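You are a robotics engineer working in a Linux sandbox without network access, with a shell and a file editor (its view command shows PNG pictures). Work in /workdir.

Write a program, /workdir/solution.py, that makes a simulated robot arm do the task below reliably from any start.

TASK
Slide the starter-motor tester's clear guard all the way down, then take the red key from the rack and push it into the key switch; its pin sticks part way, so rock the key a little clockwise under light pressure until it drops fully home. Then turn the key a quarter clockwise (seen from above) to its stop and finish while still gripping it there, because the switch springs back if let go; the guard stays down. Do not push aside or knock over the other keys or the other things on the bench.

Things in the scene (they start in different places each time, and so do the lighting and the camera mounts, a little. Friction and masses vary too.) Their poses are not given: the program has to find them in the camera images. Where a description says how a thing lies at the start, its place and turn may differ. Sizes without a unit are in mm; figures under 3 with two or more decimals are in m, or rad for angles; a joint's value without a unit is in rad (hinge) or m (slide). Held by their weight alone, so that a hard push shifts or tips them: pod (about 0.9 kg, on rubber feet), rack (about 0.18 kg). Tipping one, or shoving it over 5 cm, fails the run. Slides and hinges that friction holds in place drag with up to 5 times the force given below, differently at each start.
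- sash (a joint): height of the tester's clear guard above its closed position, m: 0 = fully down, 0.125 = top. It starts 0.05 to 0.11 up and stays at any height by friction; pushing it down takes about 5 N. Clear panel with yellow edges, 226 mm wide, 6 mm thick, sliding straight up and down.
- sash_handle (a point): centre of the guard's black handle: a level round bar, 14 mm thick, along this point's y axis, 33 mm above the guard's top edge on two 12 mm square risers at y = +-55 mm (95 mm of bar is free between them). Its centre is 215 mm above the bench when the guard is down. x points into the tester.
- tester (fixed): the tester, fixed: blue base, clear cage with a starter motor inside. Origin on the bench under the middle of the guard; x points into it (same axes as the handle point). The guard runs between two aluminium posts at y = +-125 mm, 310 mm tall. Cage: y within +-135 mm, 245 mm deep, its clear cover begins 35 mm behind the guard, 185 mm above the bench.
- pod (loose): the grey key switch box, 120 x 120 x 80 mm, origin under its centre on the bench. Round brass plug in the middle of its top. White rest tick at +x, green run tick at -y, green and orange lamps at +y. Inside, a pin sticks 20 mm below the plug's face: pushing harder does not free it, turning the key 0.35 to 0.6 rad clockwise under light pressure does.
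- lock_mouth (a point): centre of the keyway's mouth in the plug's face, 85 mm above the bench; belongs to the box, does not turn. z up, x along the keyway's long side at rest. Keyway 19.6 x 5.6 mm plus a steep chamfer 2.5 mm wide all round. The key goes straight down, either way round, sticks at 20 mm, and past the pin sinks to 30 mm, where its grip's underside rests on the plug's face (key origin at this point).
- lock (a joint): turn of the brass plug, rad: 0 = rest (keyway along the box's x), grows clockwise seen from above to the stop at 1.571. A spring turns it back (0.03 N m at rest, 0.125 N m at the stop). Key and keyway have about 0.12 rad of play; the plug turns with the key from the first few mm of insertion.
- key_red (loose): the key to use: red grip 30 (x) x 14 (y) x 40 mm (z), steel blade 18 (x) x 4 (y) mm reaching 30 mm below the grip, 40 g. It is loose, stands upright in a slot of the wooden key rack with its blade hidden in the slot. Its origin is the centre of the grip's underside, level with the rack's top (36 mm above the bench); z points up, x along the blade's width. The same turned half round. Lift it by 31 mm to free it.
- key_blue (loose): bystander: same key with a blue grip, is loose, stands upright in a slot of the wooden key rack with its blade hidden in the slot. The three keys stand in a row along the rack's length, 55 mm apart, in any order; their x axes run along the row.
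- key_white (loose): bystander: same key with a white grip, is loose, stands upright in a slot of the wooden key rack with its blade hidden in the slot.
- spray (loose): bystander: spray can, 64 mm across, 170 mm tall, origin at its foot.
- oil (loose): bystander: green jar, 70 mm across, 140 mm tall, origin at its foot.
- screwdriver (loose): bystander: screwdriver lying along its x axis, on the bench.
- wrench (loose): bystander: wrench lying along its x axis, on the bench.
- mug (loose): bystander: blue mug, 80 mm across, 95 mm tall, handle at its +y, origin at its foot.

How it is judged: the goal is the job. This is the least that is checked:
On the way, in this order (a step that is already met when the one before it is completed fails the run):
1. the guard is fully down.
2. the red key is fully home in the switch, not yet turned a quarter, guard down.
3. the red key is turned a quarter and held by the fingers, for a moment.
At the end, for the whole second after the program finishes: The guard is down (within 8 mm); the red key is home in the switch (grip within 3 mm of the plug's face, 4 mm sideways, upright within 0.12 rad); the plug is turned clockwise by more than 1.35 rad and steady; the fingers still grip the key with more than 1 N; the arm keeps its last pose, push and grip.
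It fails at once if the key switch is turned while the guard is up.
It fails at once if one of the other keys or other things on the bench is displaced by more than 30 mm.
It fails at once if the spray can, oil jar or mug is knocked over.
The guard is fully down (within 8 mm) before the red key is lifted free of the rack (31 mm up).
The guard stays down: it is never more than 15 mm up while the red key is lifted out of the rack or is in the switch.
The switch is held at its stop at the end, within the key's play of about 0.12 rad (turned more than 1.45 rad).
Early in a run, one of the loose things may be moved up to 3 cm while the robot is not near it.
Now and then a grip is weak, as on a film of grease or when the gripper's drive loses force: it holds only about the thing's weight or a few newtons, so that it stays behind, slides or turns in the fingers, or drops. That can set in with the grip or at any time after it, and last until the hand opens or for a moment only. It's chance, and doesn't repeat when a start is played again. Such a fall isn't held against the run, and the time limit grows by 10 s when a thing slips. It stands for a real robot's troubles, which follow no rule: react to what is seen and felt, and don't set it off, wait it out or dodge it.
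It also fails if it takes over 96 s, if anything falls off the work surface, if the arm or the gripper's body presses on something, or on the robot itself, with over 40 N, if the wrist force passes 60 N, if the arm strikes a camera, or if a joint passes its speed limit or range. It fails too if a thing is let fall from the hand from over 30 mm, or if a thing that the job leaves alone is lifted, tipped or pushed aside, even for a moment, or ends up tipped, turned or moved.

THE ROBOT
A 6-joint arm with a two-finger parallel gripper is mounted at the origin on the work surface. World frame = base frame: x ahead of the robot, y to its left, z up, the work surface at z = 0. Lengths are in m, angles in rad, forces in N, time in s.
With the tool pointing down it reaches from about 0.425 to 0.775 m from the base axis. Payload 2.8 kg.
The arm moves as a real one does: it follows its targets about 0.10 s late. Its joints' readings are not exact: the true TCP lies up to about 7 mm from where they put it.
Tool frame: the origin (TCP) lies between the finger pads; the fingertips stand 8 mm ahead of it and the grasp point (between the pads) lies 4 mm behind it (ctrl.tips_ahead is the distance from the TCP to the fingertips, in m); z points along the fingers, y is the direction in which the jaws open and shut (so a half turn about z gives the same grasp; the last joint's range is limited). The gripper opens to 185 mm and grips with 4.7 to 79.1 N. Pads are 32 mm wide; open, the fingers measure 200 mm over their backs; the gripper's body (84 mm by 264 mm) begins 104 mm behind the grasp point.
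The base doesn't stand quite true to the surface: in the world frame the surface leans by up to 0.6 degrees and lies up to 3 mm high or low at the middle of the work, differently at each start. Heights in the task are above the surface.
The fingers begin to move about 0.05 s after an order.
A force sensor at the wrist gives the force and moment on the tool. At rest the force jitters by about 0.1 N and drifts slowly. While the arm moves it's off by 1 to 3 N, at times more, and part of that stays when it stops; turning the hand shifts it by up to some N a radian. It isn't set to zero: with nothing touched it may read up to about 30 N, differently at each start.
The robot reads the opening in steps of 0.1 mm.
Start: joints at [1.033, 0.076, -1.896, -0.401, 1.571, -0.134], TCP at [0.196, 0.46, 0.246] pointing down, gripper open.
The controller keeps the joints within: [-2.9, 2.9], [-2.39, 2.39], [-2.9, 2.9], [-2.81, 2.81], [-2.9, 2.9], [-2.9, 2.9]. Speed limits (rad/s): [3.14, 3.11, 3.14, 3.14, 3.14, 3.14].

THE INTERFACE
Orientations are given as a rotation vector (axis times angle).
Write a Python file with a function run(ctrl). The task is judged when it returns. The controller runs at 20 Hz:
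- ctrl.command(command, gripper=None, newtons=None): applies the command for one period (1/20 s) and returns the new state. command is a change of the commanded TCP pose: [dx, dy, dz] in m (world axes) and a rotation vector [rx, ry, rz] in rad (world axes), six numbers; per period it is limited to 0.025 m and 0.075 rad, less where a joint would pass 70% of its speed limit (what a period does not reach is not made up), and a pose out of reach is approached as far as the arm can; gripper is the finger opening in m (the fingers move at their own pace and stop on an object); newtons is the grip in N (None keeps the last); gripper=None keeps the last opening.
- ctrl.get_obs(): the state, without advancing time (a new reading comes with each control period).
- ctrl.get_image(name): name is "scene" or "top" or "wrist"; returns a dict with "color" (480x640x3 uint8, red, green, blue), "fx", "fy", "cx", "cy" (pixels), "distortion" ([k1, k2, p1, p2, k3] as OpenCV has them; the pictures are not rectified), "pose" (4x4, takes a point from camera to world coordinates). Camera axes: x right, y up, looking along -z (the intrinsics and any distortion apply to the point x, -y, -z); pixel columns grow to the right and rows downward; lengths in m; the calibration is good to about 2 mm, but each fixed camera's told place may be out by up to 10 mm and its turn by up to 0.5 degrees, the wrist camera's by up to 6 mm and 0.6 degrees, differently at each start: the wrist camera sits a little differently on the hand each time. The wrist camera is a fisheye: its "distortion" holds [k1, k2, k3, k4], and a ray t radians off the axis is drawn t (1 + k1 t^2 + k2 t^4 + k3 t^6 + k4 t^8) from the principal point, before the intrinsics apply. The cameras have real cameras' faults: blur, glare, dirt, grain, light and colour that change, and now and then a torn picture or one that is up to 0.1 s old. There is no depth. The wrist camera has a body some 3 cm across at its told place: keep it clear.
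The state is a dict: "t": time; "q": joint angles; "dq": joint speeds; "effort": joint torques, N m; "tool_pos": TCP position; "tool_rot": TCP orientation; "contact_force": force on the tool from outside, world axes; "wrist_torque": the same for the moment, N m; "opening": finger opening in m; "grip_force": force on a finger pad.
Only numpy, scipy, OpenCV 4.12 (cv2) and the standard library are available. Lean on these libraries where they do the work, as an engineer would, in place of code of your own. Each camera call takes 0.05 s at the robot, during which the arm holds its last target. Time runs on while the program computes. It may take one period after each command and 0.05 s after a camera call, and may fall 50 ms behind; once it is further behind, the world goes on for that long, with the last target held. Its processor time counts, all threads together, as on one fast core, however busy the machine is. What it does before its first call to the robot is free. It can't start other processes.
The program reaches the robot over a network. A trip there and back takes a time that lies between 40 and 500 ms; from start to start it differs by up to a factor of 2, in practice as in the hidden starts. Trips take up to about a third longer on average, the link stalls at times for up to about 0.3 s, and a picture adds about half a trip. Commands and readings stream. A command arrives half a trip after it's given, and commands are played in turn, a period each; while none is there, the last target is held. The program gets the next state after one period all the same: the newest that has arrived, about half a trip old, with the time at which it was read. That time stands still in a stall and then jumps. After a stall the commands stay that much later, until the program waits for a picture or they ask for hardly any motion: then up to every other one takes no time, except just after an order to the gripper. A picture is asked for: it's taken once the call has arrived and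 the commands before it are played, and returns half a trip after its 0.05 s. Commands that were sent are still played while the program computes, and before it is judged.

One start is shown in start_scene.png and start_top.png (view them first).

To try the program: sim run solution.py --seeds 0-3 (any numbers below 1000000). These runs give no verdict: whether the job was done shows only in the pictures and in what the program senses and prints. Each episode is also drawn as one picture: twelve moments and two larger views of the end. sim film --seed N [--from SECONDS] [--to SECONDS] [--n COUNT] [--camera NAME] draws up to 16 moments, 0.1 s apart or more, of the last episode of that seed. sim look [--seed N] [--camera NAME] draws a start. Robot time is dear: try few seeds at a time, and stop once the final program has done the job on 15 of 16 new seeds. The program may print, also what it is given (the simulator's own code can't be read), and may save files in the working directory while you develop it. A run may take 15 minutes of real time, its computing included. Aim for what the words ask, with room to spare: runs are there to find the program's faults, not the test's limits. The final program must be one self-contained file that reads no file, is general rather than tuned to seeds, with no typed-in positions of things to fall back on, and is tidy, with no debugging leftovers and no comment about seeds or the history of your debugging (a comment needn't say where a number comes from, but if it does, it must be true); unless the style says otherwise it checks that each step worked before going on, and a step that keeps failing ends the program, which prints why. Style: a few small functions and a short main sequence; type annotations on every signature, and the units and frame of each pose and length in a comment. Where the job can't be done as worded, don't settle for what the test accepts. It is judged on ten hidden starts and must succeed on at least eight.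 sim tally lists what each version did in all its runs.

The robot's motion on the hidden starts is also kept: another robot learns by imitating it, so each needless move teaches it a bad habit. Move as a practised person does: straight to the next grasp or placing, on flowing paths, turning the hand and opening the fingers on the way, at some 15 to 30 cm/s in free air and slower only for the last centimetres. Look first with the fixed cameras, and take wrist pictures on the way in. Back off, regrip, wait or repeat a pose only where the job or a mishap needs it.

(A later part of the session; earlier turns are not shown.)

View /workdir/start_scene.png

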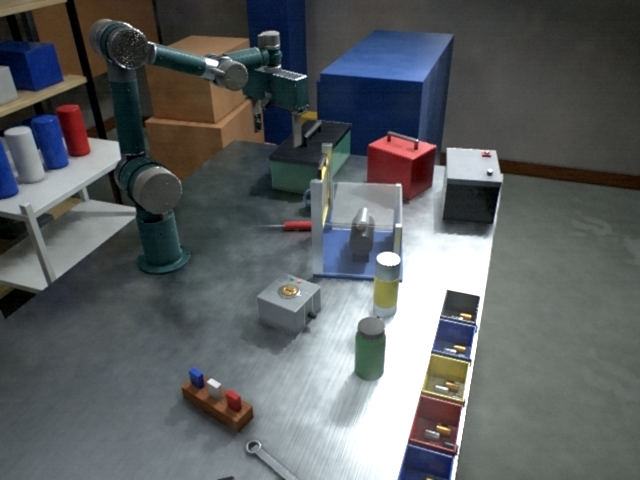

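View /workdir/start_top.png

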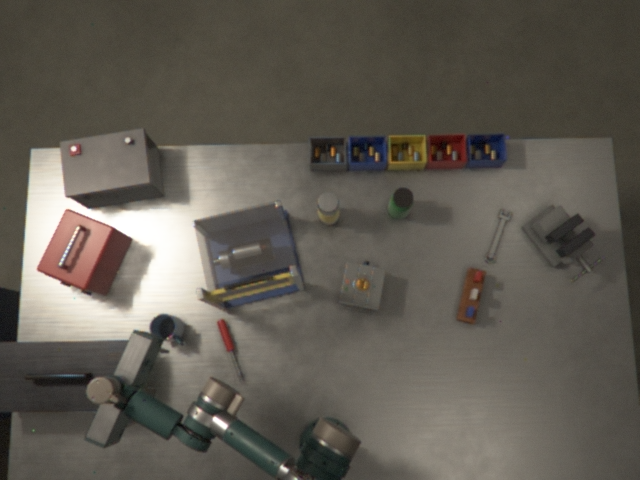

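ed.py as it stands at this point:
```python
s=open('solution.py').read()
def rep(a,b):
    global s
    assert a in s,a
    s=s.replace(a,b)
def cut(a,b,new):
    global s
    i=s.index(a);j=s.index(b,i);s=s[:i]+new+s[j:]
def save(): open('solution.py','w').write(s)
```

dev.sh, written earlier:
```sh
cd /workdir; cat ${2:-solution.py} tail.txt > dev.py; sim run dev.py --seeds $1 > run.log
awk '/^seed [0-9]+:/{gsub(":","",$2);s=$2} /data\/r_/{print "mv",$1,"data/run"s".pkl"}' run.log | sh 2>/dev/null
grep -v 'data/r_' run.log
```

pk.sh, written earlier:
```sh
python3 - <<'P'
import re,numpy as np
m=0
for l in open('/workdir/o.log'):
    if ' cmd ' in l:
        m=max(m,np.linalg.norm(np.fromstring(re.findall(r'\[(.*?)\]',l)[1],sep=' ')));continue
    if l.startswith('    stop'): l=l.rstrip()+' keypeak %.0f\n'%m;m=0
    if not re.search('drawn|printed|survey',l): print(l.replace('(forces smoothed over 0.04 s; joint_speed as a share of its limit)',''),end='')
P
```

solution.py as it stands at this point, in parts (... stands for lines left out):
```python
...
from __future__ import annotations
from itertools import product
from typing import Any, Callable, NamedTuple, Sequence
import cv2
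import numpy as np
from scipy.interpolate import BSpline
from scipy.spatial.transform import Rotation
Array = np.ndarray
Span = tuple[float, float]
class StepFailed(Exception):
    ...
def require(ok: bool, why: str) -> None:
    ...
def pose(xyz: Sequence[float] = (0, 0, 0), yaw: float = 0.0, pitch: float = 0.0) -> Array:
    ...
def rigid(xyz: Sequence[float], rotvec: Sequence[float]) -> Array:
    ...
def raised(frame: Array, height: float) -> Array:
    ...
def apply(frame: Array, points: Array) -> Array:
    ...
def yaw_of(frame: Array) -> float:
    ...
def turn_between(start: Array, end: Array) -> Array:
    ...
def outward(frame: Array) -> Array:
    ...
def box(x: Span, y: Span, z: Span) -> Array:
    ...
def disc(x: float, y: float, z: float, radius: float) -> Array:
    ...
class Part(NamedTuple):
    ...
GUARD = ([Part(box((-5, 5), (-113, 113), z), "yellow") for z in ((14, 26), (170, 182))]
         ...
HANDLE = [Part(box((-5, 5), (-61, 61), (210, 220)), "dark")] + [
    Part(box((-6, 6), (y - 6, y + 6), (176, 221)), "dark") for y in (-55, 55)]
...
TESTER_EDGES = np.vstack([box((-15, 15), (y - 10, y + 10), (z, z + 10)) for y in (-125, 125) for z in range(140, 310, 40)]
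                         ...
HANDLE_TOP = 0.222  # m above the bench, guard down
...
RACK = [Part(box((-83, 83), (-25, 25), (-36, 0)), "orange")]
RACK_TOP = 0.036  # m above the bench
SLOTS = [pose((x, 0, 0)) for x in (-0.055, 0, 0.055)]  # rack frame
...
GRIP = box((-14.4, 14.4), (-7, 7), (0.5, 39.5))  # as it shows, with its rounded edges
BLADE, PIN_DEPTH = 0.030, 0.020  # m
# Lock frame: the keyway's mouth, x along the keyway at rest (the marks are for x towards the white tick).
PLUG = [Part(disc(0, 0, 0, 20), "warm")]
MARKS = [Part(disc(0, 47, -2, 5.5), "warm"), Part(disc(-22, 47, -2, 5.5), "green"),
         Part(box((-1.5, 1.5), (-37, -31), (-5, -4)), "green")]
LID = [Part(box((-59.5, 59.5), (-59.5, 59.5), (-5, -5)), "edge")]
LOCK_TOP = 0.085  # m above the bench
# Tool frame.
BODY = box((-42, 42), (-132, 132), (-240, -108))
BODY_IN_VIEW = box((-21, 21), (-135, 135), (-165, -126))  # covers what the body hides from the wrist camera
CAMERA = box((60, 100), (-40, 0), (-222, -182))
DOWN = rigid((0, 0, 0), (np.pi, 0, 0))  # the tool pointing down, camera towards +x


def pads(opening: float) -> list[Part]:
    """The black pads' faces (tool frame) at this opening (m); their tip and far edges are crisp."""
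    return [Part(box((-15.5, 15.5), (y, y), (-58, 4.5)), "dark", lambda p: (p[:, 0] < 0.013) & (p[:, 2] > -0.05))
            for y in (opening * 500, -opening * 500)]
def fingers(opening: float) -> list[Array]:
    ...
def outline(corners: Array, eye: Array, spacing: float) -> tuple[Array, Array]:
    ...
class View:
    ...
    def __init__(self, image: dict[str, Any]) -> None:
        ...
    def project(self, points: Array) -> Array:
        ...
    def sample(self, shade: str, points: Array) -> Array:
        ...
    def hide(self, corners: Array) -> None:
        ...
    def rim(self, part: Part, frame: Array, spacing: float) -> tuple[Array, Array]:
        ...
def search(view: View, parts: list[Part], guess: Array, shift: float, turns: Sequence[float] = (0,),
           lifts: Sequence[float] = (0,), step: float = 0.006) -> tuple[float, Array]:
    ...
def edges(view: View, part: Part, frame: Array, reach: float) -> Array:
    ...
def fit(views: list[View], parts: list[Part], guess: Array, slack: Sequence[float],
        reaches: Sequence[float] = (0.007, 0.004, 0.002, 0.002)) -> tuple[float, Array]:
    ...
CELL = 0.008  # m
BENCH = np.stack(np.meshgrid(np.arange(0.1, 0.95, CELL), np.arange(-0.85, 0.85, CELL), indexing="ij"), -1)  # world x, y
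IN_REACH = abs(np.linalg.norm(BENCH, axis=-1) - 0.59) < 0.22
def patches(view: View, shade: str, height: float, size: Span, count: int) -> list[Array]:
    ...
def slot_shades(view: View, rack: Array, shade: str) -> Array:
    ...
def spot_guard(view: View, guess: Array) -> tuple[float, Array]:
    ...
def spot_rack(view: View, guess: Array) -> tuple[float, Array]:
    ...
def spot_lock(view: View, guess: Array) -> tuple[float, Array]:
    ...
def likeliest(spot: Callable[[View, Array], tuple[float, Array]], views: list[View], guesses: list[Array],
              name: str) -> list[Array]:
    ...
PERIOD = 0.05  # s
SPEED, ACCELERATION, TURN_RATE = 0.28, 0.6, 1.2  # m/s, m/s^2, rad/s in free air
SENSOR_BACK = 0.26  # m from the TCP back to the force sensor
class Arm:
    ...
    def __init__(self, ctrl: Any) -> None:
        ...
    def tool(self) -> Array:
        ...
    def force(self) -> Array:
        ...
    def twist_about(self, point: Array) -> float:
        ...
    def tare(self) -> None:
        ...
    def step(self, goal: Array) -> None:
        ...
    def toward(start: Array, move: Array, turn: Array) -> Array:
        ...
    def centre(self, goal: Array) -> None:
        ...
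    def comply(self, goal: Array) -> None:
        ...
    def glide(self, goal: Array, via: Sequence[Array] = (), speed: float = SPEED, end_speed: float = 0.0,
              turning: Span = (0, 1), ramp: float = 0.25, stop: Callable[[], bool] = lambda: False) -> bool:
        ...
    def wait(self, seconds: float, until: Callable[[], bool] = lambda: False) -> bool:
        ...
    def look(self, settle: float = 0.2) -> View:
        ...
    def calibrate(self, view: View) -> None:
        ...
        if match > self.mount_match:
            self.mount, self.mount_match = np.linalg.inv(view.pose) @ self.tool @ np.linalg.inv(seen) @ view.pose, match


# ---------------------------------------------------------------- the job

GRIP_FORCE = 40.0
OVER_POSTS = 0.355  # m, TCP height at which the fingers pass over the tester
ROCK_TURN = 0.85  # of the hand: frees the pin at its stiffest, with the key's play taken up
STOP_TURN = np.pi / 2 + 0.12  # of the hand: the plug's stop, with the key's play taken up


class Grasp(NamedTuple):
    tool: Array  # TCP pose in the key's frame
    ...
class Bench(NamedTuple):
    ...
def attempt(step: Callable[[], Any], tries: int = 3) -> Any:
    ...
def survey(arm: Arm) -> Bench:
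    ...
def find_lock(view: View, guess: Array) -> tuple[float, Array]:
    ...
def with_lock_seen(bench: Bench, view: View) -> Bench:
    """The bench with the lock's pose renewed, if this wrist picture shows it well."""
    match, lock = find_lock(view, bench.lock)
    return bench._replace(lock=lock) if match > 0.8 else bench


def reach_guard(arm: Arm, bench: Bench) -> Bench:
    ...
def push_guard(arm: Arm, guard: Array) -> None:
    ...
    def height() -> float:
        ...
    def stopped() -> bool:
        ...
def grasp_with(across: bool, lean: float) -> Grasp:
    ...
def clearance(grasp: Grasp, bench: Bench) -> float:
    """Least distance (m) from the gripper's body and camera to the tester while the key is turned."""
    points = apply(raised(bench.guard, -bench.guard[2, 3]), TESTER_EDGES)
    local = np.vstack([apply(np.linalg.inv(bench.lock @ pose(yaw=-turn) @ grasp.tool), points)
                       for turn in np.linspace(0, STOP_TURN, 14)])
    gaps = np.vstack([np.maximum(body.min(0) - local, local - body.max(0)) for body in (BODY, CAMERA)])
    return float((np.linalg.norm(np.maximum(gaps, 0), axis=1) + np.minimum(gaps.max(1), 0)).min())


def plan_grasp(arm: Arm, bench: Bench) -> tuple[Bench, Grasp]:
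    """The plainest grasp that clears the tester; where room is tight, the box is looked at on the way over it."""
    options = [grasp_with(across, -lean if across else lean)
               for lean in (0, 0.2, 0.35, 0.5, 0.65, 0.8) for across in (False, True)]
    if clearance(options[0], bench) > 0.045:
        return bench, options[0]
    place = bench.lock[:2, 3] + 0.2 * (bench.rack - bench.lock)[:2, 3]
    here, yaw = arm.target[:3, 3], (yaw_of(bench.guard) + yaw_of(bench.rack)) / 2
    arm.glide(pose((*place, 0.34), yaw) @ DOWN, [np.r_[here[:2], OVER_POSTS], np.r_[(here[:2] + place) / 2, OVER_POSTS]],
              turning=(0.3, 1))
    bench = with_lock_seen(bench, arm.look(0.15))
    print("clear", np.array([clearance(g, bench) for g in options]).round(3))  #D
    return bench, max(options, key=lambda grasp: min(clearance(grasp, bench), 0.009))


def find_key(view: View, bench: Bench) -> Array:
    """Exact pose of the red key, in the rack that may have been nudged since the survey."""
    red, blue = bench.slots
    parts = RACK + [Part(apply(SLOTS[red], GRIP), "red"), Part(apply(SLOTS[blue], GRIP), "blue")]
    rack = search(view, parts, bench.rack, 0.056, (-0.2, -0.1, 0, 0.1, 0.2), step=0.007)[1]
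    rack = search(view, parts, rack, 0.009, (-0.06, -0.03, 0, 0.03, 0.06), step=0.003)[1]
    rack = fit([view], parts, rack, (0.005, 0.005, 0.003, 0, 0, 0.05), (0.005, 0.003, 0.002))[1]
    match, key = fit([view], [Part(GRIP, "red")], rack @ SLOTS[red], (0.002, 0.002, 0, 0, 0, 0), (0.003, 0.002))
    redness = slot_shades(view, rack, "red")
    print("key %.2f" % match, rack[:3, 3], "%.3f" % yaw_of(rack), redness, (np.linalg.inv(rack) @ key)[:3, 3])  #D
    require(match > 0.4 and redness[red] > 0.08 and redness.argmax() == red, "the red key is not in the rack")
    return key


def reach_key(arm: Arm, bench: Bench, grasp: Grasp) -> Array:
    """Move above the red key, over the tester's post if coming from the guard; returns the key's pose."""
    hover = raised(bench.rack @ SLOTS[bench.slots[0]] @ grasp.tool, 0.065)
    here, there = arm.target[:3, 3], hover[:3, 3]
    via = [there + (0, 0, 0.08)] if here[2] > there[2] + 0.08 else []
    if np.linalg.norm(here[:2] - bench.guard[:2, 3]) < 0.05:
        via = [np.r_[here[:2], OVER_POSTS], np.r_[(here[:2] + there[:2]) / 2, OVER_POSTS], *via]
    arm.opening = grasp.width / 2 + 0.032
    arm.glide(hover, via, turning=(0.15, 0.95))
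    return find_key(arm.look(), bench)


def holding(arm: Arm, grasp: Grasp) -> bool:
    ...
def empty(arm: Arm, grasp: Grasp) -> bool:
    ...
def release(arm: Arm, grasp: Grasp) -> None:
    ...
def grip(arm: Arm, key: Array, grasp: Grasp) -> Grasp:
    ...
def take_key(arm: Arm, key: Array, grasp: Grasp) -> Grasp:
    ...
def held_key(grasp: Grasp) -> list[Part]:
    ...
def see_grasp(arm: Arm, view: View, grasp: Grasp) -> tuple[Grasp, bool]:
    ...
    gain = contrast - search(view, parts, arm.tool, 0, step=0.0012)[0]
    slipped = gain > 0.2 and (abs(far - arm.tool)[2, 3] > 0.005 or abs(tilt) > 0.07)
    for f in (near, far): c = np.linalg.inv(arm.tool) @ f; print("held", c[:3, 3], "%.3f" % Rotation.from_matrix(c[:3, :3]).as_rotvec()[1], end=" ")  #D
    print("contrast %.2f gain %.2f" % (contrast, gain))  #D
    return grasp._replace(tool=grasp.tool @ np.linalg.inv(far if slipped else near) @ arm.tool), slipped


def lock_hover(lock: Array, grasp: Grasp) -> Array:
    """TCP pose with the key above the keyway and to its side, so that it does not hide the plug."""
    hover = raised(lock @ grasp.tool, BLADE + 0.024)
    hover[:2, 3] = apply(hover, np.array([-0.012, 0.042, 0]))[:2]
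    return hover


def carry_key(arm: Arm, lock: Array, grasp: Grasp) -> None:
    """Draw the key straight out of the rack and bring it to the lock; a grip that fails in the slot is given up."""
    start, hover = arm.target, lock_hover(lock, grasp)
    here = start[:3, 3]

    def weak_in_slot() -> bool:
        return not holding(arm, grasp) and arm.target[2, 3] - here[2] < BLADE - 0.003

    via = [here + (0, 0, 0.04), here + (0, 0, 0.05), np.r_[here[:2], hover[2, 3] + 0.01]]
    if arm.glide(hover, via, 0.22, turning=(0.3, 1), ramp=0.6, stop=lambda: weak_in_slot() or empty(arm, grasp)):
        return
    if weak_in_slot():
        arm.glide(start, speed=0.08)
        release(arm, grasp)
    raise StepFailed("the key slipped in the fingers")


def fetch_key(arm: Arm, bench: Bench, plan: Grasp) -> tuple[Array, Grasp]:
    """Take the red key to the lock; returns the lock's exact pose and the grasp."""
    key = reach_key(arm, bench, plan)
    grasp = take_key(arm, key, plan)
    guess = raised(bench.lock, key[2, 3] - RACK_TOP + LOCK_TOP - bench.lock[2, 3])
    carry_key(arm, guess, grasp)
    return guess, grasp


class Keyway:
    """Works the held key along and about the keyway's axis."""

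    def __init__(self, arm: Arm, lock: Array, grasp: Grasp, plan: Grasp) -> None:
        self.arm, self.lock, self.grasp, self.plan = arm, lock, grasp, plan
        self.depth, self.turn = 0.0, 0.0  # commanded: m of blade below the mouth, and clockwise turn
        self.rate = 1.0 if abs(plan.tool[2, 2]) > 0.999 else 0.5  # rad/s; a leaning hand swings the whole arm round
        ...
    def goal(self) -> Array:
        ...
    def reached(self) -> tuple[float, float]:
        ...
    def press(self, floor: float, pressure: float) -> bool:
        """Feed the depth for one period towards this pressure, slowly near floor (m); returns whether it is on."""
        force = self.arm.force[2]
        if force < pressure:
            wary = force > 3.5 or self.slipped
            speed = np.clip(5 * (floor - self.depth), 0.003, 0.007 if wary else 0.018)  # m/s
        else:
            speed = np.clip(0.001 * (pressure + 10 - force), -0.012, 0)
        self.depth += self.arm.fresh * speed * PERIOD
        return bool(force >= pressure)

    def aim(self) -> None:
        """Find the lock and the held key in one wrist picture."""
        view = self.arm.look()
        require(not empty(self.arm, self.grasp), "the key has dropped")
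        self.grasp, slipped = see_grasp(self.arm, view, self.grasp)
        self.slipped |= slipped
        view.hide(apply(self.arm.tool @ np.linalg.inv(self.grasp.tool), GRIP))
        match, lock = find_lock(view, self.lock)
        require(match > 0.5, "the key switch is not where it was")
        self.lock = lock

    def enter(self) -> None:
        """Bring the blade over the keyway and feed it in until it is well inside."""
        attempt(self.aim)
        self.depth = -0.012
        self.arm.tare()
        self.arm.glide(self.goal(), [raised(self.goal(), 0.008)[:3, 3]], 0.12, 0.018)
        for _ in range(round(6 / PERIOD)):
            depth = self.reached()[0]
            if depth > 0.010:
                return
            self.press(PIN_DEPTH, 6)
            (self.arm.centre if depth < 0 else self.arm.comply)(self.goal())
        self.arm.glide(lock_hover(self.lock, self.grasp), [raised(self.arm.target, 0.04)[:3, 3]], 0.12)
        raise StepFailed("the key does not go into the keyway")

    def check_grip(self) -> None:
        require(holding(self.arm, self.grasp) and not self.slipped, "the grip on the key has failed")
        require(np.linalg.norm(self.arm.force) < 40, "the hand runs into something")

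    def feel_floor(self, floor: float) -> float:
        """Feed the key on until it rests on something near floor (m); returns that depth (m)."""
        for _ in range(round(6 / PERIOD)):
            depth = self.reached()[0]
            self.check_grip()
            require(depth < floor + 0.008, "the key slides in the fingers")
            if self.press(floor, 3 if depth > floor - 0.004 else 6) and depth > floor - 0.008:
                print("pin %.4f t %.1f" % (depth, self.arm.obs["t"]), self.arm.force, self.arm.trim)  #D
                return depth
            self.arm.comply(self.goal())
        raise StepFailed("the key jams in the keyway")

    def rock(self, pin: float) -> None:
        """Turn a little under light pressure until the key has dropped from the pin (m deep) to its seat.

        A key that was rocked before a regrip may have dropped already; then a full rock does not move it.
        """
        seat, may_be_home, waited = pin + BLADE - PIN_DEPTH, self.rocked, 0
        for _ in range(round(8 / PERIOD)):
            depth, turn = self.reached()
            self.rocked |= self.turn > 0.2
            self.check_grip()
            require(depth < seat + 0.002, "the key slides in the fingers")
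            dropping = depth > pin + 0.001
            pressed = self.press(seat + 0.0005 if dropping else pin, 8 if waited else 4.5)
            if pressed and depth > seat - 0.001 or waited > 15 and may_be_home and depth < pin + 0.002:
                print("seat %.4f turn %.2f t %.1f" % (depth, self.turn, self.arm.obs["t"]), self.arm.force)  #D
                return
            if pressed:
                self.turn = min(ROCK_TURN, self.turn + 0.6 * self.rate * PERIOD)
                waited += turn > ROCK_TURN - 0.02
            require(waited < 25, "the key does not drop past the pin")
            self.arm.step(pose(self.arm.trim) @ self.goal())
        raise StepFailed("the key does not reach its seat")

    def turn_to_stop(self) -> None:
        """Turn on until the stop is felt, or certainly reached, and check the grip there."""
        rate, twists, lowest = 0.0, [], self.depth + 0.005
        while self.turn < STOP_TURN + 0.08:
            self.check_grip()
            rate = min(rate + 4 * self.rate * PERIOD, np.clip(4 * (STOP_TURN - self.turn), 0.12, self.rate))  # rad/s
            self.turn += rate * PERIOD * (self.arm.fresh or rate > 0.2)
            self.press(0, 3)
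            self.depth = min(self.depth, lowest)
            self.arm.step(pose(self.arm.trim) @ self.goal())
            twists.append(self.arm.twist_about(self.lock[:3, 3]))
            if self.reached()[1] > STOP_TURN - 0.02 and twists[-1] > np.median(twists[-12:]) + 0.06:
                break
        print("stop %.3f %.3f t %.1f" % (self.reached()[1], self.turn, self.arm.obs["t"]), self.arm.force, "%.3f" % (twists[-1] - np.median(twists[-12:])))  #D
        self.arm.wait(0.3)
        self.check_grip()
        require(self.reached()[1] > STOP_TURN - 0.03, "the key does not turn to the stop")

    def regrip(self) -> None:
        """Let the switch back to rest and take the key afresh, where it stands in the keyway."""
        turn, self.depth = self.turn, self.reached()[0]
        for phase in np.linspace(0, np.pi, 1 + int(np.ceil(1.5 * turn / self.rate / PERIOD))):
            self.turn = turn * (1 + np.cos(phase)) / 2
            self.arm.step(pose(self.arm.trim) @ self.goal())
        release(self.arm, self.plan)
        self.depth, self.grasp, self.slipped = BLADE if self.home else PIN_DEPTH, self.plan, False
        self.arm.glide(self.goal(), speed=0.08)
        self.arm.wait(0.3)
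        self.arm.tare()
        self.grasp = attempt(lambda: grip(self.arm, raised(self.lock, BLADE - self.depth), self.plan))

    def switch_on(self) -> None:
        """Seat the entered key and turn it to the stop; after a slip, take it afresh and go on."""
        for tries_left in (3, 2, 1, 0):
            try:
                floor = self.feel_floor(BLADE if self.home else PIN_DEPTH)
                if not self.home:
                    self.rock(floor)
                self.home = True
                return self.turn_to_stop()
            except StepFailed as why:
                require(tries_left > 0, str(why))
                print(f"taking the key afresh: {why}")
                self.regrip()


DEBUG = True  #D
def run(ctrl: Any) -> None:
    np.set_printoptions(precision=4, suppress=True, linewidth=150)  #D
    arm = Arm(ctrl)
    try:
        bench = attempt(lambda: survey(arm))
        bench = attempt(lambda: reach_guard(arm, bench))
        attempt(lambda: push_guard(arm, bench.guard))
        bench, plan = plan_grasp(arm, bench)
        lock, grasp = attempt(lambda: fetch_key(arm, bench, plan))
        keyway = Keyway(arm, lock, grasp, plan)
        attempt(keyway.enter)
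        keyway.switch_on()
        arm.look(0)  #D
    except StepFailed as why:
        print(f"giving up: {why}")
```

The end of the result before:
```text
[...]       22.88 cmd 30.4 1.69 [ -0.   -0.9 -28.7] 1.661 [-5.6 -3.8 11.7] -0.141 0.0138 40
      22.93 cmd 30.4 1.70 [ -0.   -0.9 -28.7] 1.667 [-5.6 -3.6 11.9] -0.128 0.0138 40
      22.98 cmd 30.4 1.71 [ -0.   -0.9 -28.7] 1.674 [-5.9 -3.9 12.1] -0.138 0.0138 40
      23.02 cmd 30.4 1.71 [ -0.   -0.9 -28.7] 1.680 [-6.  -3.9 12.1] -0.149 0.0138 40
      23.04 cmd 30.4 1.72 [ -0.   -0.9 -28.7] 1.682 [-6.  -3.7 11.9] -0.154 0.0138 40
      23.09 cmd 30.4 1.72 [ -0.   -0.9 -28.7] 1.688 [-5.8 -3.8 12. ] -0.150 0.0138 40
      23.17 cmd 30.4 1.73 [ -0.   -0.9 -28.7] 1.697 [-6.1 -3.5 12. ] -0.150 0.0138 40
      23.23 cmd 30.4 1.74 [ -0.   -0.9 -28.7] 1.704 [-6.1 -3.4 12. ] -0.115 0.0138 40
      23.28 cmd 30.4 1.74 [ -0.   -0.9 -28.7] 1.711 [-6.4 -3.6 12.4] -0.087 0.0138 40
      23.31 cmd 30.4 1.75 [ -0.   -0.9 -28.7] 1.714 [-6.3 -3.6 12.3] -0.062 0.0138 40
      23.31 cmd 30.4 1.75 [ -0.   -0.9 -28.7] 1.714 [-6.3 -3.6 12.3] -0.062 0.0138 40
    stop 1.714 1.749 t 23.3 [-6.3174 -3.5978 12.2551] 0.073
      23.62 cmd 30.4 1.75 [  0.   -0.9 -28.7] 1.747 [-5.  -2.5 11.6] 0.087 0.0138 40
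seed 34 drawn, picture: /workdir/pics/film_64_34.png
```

```bash
cd /workdir && cp solution.py sol_v10.py && cat > e.py <<'E'
from ed import *
rep('''BODY = box((-42, 42), (-132, 132), (-240, -108))
BODY_IN_VIEW = box((-21, 21), (-135, 135), (-165, -126))  # covers what the body hides from the wrist camera
CAMERA = box((60, 100), (-40, 0), (-222, -182))
''','''HAND = [box((-28, 28), (-133, 133), (-240, -114)),  # the gripper's body
        box((-42, 42), (-60, 60), (-240, -108)),  # its hub
        box((60, 100), (-40, 0), (-222, -182))]  # the wrist camera
BODY_IN_VIEW = box((-21, 21), (-135, 135), (-165, -126))  # covers what the body hides from the wrist camera
''')
rep("for body in (BODY, CAMERA)]","for body in HAND]")
rep("np.linspace(0, STOP_TURN, 14)","np.linspace(0, STOP_TURN + 0.08, 24)")
rep("if match > 0.8 else bench","if match > 0.65 else bench")
cut("def plan_grasp(","def find_key(",'''def best_grasp(bench: Bench) -> Grasp:
    """The plainest grasp that clears the tester, or else the one with most room."""
    options = [grasp_with(False, lean) for lean in np.arange(7) * 0.1]
    options += [grasp_with(True, lean) for lean in np.arange(4) * -0.1]  # leaning further would fold the arm on itself
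    options.sort(key=lambda grasp: round(grasp.tool[2, 2], 6))
    return max(options, key=lambda grasp: min(clearance(grasp, bench), ROOM))


def look_if_tight(arm: Arm, bench: Bench) -> Bench:
    """If a nudge could bring the box too near the tester, look at it while passing over it."""
    if clearance(grasp_with(False, 0), bench) > ROOM + NUDGE:
        return bench
    place = bench.lock[:2, 3] + 0.2 * (bench.rack - bench.lock)[:2, 3]
    here, yaw = arm.target[:3, 3], (yaw_of(bench.guard) + yaw_of(bench.rack)) / 2
    via = [np.r_[here[:2], OVER_POSTS], np.r_[(here[:2] + place) / 2, OVER_POSTS]]
    arm.glide(pose((*place, 0.34), yaw) @ DOWN, via, turning=(0.3, 1))
    return with_lock_seen(bench, arm.look(0.15))


''')
rep('''OVER_POSTS = 0.355''','''ROOM, NUDGE = 0.010, 0.030  # m: wanted between the hand and the tester; the most a loose thing may be moved
OVER_POSTS = 0.355''')
rep('''def reach_key(arm: Arm, bench: Bench, grasp: Grasp) -> Array:
    """Move above the red key, over the tester's post if coming from the guard; returns the key's pose."""''','''def reach_key(arm: Arm, bench: Bench, grasp: Grasp) -> View:
    """Move above the red key, over the tester's post if coming from the guard, and take a wrist picture."""''')
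rep("    return find_key(arm.look(), bench)\n","    return arm.look()\n")
cut("def lock_hover(","def carry_key(",'''def lock_hover(lock: Array, grasp: Grasp) -> Array:
    """TCP pose with the key above the keyway and to its side, so that the hand does not hide the plug."""
    hover = raised(lock @ grasp.tool, BLADE + 0.024)
    behind = min(0, apply(np.linalg.inv(hover), lock[:3, 3])[0])  # m, tool frame
    hover[:2, 3] = apply(hover, np.array([behind - 0.012, 0.035 + grasp.width / 2, 0]))[:2]
    return hover


''')
cut("def fetch_key(","class Keyway",'''def fetch_key(arm: Arm, bench: Bench) -> Keyway:
    """Take the red key to the lock, in a grasp that leaves room to turn it."""
    plan = best_grasp(bench)
    view = reach_key(arm, bench, plan)
    bench = with_lock_seen(bench, view)
    if clearance(plan, bench) < min(ROOM / 2, clearance(best_grasp(bench), bench) - 0.002):  # the box has been nudged
        plan = best_grasp(bench)
        view = reach_key(arm, bench, plan)
    print("plan w %.3f lean %.2f room %.3f" % (plan.width, np.arccos(-plan.tool[2, 2]), clearance(plan, bench)))  #D
    key = find_key(view, bench)
    grasp = take_key(arm, key, plan)
    lock = raised(bench.lock, key[2, 3] - RACK_TOP + LOCK_TOP - bench.lock[2, 3])
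    carry_key(arm, lock, grasp)
    return Keyway(arm, lock, grasp, plan)


''')
rep("speed = np.clip(0.001 * (pressure + 10 - force), -0.012, 0)","speed = np.clip(0.0008 * (22 - force), -0.012, 0)")
rep('''        require(match > 0.5, "the key switch is not where it was")
''','''        if match < 0.5:
            self.arm.glide(self.arm.target @ pose((0, 0.02, -0.02)), speed=0.15)
            raise StepFailed("the key switch is hidden or not where it was")
''')
rep("        attempt(self.aim)\n","        self.aim()\n")
rep('''                return
            self.press(PIN_DEPTH, 6)
''','''                return
            if np.linalg.norm(self.arm.force) > 30:
                break
            self.press(PIN_DEPTH, 6)
''')
cut("    def check_grip(","    def rock(",'''    def check(self, grip_matters: bool = True) -> None:
        """Fail if the hand runs into something or has lost its hold on the key."""
        require(np.linalg.norm(self.arm.force) < 40, "the hand runs into something")
        require(not grip_matters or holding(self.arm, self.grasp) and not self.slipped, "the grip on the key has failed")

    def feel_floor(self, floor: float) -> float:
        """Feed the key on until it rests on something near floor (m); returns that depth (m)."""
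        for _ in range(round(6 / PERIOD)):
            depth = self.reached()[0]
            pressed = self.press(floor, 3 if depth > floor - 0.004 else 6)
            self.check(pressed or depth > floor - 0.002)  # only a key that is well in may be let go for a new grip
            require(depth < floor + 0.008, "the key slides in the fingers")
            if pressed and depth > floor - 0.008:
                print("pin %.4f t %.1f" % (depth, self.arm.obs["t"]), self.arm.force, self.arm.trim)  #D
                return depth
            self.arm.comply(self.goal())
        raise StepFailed("the key jams in the keyway")

''')
rep("def rock(self, pin: float) -> None:","def rock(self, pin: float) -> float:")
rep("has dropped from the pin (m deep) to its seat.","has dropped from the pin; returns the seat's depth (m).")
rep('''self.arm.force)  #D
                return
            if pressed:''','''self.arm.force)  #D
                return depth
            if pressed:''')
cut("    def turn_to_stop(","    def regrip(",'''    def keep_seated(self, seat: float) -> bool:
        """Step to the commanded turn, bearing lightly on the seat (m deep); returns whether the key is on it."""
        self.check()
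        seated = self.reached()[0] > seat - 0.0007
        self.press(0, 3 if seated else 12)
        self.depth = min(self.depth, seat + 0.008)
        self.arm.step(pose(self.arm.trim) @ self.goal())
        return bool(seated)

    def turn_to_stop(self, seat: float) -> None:
        """Turn on until the stop is felt, or certainly reached, and check that the key is held home (seat, m) there."""
        rate, twists = 0.0, []
        while self.turn < STOP_TURN + 0.08:
            rate = min(rate + 4 * self.rate * PERIOD, np.clip(4 * (STOP_TURN - self.turn), 0.12, self.rate))  # rad/s
            self.turn += rate * PERIOD * (self.arm.fresh or rate > 0.2)
            self.keep_seated(seat)
            twists.append(self.arm.twist_about(self.lock[:3, 3]))
            if self.reached()[1] > STOP_TURN - 0.02 and twists[-1] > np.median(twists[-12:]) + 0.06:
                break
        print("stop %.3f %.3f t %.1f" % (self.reached()[1], self.turn, self.arm.obs["t"]), self.arm.force, "%.3f" % (twists[-1] - np.median(twists[-12:])))  #D
        steady = 0
        for _ in range(round(4 / PERIOD)):
            steady = steady + self.arm.fresh if self.keep_seated(seat) and self.reached()[1] > STOP_TURN - 0.03 else 0
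            if steady * PERIOD > 0.35:
                print("end", np.array(self.reached()), self.arm.force, "%.3f" % (self.arm.twist_about(self.lock[:3, 3]) - np.median(twists[-12:])))  #D
                return
        raise StepFailed("the key is not held home at the stop")

''')
rep("self.check_grip()","self.check()")
rep('''                if not self.home:
                    self.rock(floor)
                self.home = True
                return self.turn_to_stop()''','''                seat, self.home = floor if self.home else self.rock(floor), True
                return self.turn_to_stop(seat)''')
rep('''        bench, plan = plan_grasp(arm, bench)
        lock, grasp = attempt(lambda: fetch_key(arm, bench, plan))
        keyway = Keyway(arm, lock, grasp, plan)
        attempt(keyway.enter)
''','''        bench = look_if_tight(arm, bench)
        keyway = attempt(lambda: fetch_key(arm, bench))
        attempt(keyway.enter, tries=4)
''')
save()
E
python3 e.py && cp tail.txt tail0.txt && python3 - <<'E'
s=open('/workdir/tail.txt').read()
s=s.replace("v = ctrl.get_image(n); s.pics.append((n, v, ctrl.get_obs(), len(s.log))); return v","""v = ctrl.get_image(n); s.pics.append((n, v, ctrl.get_obs(), len(s.log)))
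            if n == 'wrist':
                for m in ('top', 'scene'): s.pics.append((m, ctrl.get_image(m), ctrl.get_obs(), len(s.log)))
            return v""")
open('/workdir/tail.txt','w').write(s)
E
sh dev.sh 6,11,30,35,32 > o.log; sh pk.sh; sim tally | tail -2
```

```text
seed 6: ran (30.89 s, 0.36 s of it while the program computed)
  peaks : {'wrist_N': 23.57, 'joint_speed': 0.32}
    guard 0.65 [0.5073 0.2858 0.0839] -0.097
    lock 0.99 [0.5139 0.0469 0.085 ] -0.138 dz 0.0000
    guard stop -0.0013 drag 9.0 t 8.7 [-5.7757  3.4019 12.3436]
    lock 1.00 [0.5373 0.0453 0.0851] -0.147 dz 0.0000
    lock 0.88 [0.54   0.0461 0.0851] -0.150 dz 0.0000
    plan w 0.014 lean 0.00 room 0.018
    key 0.99 [ 0.5946 -0.2474  0.0331] 0.169 [ 0.4609 -0.0519 -0.5412] [-0.055  -0.0003  0.    ]
    grip t 16.7 [ 0.0004 -0.0004 -0.0009]
    held [ 0.0005 -0.      0.0004] 0.000 held [ 0.     -0.      0.0012] 0.013 contrast 0.58 gain 0.00
    lock 1.00 [0.5386 0.0454 0.0822] -0.136 dz 0.0001
    pin 0.0196 t 23.3 [-0.921  -0.1478  3.4372] [-0.0003 -0.0006  0.    ]
    seat 0.0295 turn 0.60 t 25.8 [-2.0861  0.0728  5.6848]
    stop 1.721 1.767 t 28.1 [-0.3731 -2.7455 11.1164] 0.098 keypeak 13
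    end [0.0294 1.7618] [-2.7892 -2.9429 11.8499] 0.338
seed 11: ran (34.12 s, 0.38 s of it while the program computed)
  peaks : {'wrist_N': 21.3, 'joint_speed': 0.45}
    guard 0.80 [0.5176 0.2126 0.0626] -0.135
    lock 0.56 [ 0.4263 -0.052   0.085 ] 0.661 dz -0.0000
    guard stop -0.0081 drag 9.0 t 10.0 [-3.4593 -0.8761 11.5165]
    lock 1.00 [ 0.4189 -0.0277  0.0849] -0.306 dz -0.0001
    lock 1.00 [ 0.4209 -0.029   0.0847] -0.303 dz -0.0002
    plan w 0.030 lean 0.30 room 0.011
    key 0.57 [ 0.4322 -0.2369  0.0316] 0.095 [-0.0195  0.6607 -0.3702] [-0.      0.0001  0.    ]
    grip t 18.8 [ 0.0013  0.0005 -0.0006]
    held [-0.0005 -0.     -0.0006] 0.000 held [ 0.0012  0.     -0.0041] -0.009 contrast 0.46 gain 0.06
    lock 1.00 [ 0.4205 -0.0261  0.0807] -0.303 dz 0.0001
    pin 0.0201 t 25.2 [-0.2409 -0.4295  3.0046] [-0.0003 -0.0003  0.    ]
    seat 0.0302 turn 0.44 t 28.0 [-3.205   2.3432  6.6419]
    stop 1.707 1.747 t 31.4 [-5.2797  7.2495 19.0053] 0.103 keypeak 21
    end [0.0307 1.744 ] [-4.8178  6.7574 18.5778] 0.304
seed 30: ran (37.07 s, 0.26 s of it while the program computed)
  peaks : {'wrist_N': 41.69, 'joint_speed': 0.35}
    guard 0.81 [0.52   0.2084 0.05  ] 0.026
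    lock 0.37 [0.4912 0.0274 0.085 ] 0.042 dz 0.0000
    guard stop -0.0068 drag 8.8 t 9.2 [-4.3729 -2.0303 12.6658]
    lock 0.98 [ 0.506  -0.0101  0.0849] -0.331 dz -0.0001
    lock 0.93 [ 0.5088 -0.0133  0.085 ] -0.319 dz 0.0001
    plan w 0.014 lean 0.40 room 0.018
    key 0.71 [ 0.4834 -0.3353  0.0342] -0.201 [ 0.0046 -0.6875  0.6962] [0.0553 0.0001 0.    ]
    grip t 16.6 [ 0.0001 -0.0004 -0.001 ]
    held [-0.0001  0.     -0.0003] -0.000 held [0.     0.     0.0002] -0.083 contrast 0.72 gain 0.15
    lock 1.00 [ 0.5064 -0.0119  0.0833] -0.319 dz 0.0001
    pin 0.0207 t 23.6 [-2.1195  0.6264  4.0759] [-0.0016 -0.0006  0.    ]
    seat 0.0307 turn 0.39 t 26.2 [-3.7384 -1.635   5.0106]
    taking the key afresh: the hand runs into something
    grip t 29.7 [-0.0002  0.     -0.0007]
    pin 0.0301 t 30.4 [ 0.676  -2.5582  4.0199] [ 0. -0.  0.]
    stop 1.674 1.712 t 34.4 [-1.6779 -1.1143  7.8145] 0.216 keypeak 44
    end [0.0298 1.7079] [-1.1773 -3.6362  8.4674] 0.247
seed 35: ran (17.9 s, 0.54 s of it while the program computed)
  peaks : {'wrist_N': 21.85, 'joint_speed': 0.7}
    guard 0.78 [0.4662 0.2293 0.0964] -0.076
    lock 0.69 [ 0.4781 -0.0113  0.0849] 0.299 dz -0.0001
    guard stop -0.0023 drag 8.8 t 8.3 [-4.5889 -1.5295 11.2991]
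    lock 0.82 [ 0.4776 -0.019   0.0849] 0.314 dz -0.0000
    lock 0.93 [ 0.4799 -0.0247  0.0849] 0.319 dz -0.0000
    plan w 0.014 lean 0.60 room 0.005
    key 0.47 [ 0.5929 -0.3267  0.0338] -0.452 [ 0.0389  0.0651 -0.3053] [0.0004 0.0005 0.    ]
    trying again: the red key is not in the rack
    lock 0.94 [ 0.4802 -0.0245  0.0849] 0.308 dz -0.0001
    plan w 0.014 lean 0.60 room 0.005
    key 0.47 [ 0.5936 -0.3266  0.0341] -0.453 [ 0.0379  0.0706 -0.2896] [0.0008 0.0006 0.    ]
    trying again: the red key is not in the rack
    lock 0.93 [ 0.48   -0.0244  0.0849] 0.304 dz -0.0000
    plan w 0.014 lean 0.60 room 0.005
    key 0.57 [ 0.5934 -0.3267  0.0341] -0.449 [ 0.0376  0.0667 -0.3059] [0.0012 0.0007 0.    ]
    giving up: the red key is not in the rack
seed 32: ran (34.32 s, 0.18 s of it while the program computed)
  peaks : {'wrist_N': 22.71, 'joint_speed': 0.32}
    guard 0.80 [0.5032 0.3695 0.0582] -0.245
    lock 0.86 [ 0.4588 -0.0962  0.0851] 0.118 dz 0.0001
    guard stop -0.0033 drag 8.9 t 9.5 [-3.6928 -2.4585 12.3541]
    lock 1.00 [ 0.49   -0.0865  0.0851] 0.118 dz -0.0000
    plan w 0.014 lean 0.00 room 0.178
    key 0.90 [ 0.4804 -0.3636  0.0351] 0.133 [-0.2091  0.0382  0.7685] [0.0559 0.0003 0.    ]
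    grip t 16.0 [ 0.0002 -0.0001 -0.0009]
    held [0.0001 0.     0.0001] -0.000 held [-0.      0.      0.0087] 0.003 contrast 0.75 gain 0.70
    lock 1.00 [ 0.4883 -0.0881  0.0841] 0.131 dz 0.0000
    taking the key afresh: the grip on the key has failed
    grip t 26.0 [ 0.0007 -0.0005 -0.001 ]
    pin 0.0202 t 26.8 [0.2857 0.1009 7.123 ] [0. 0. 0.]
    seat 0.0300 turn 0.57 t 29.1 [-1.8442  0.7178  5.4789]
    stop 1.714 1.763 t 31.4 [-7.7409  3.395  14.401 ] 0.096 keypeak 18
    end [0.0301 1.7582] [-2.5332  3.0642 11.8833] 0.327
5 run
version 12, dev.py: 5 runs, on seeds 6,11,30,32,35; peak wrist force 42 N, highest fall 1 mm, largest shift of a thing to be left alone 3 mm
The program as it stands hasn't run.
```

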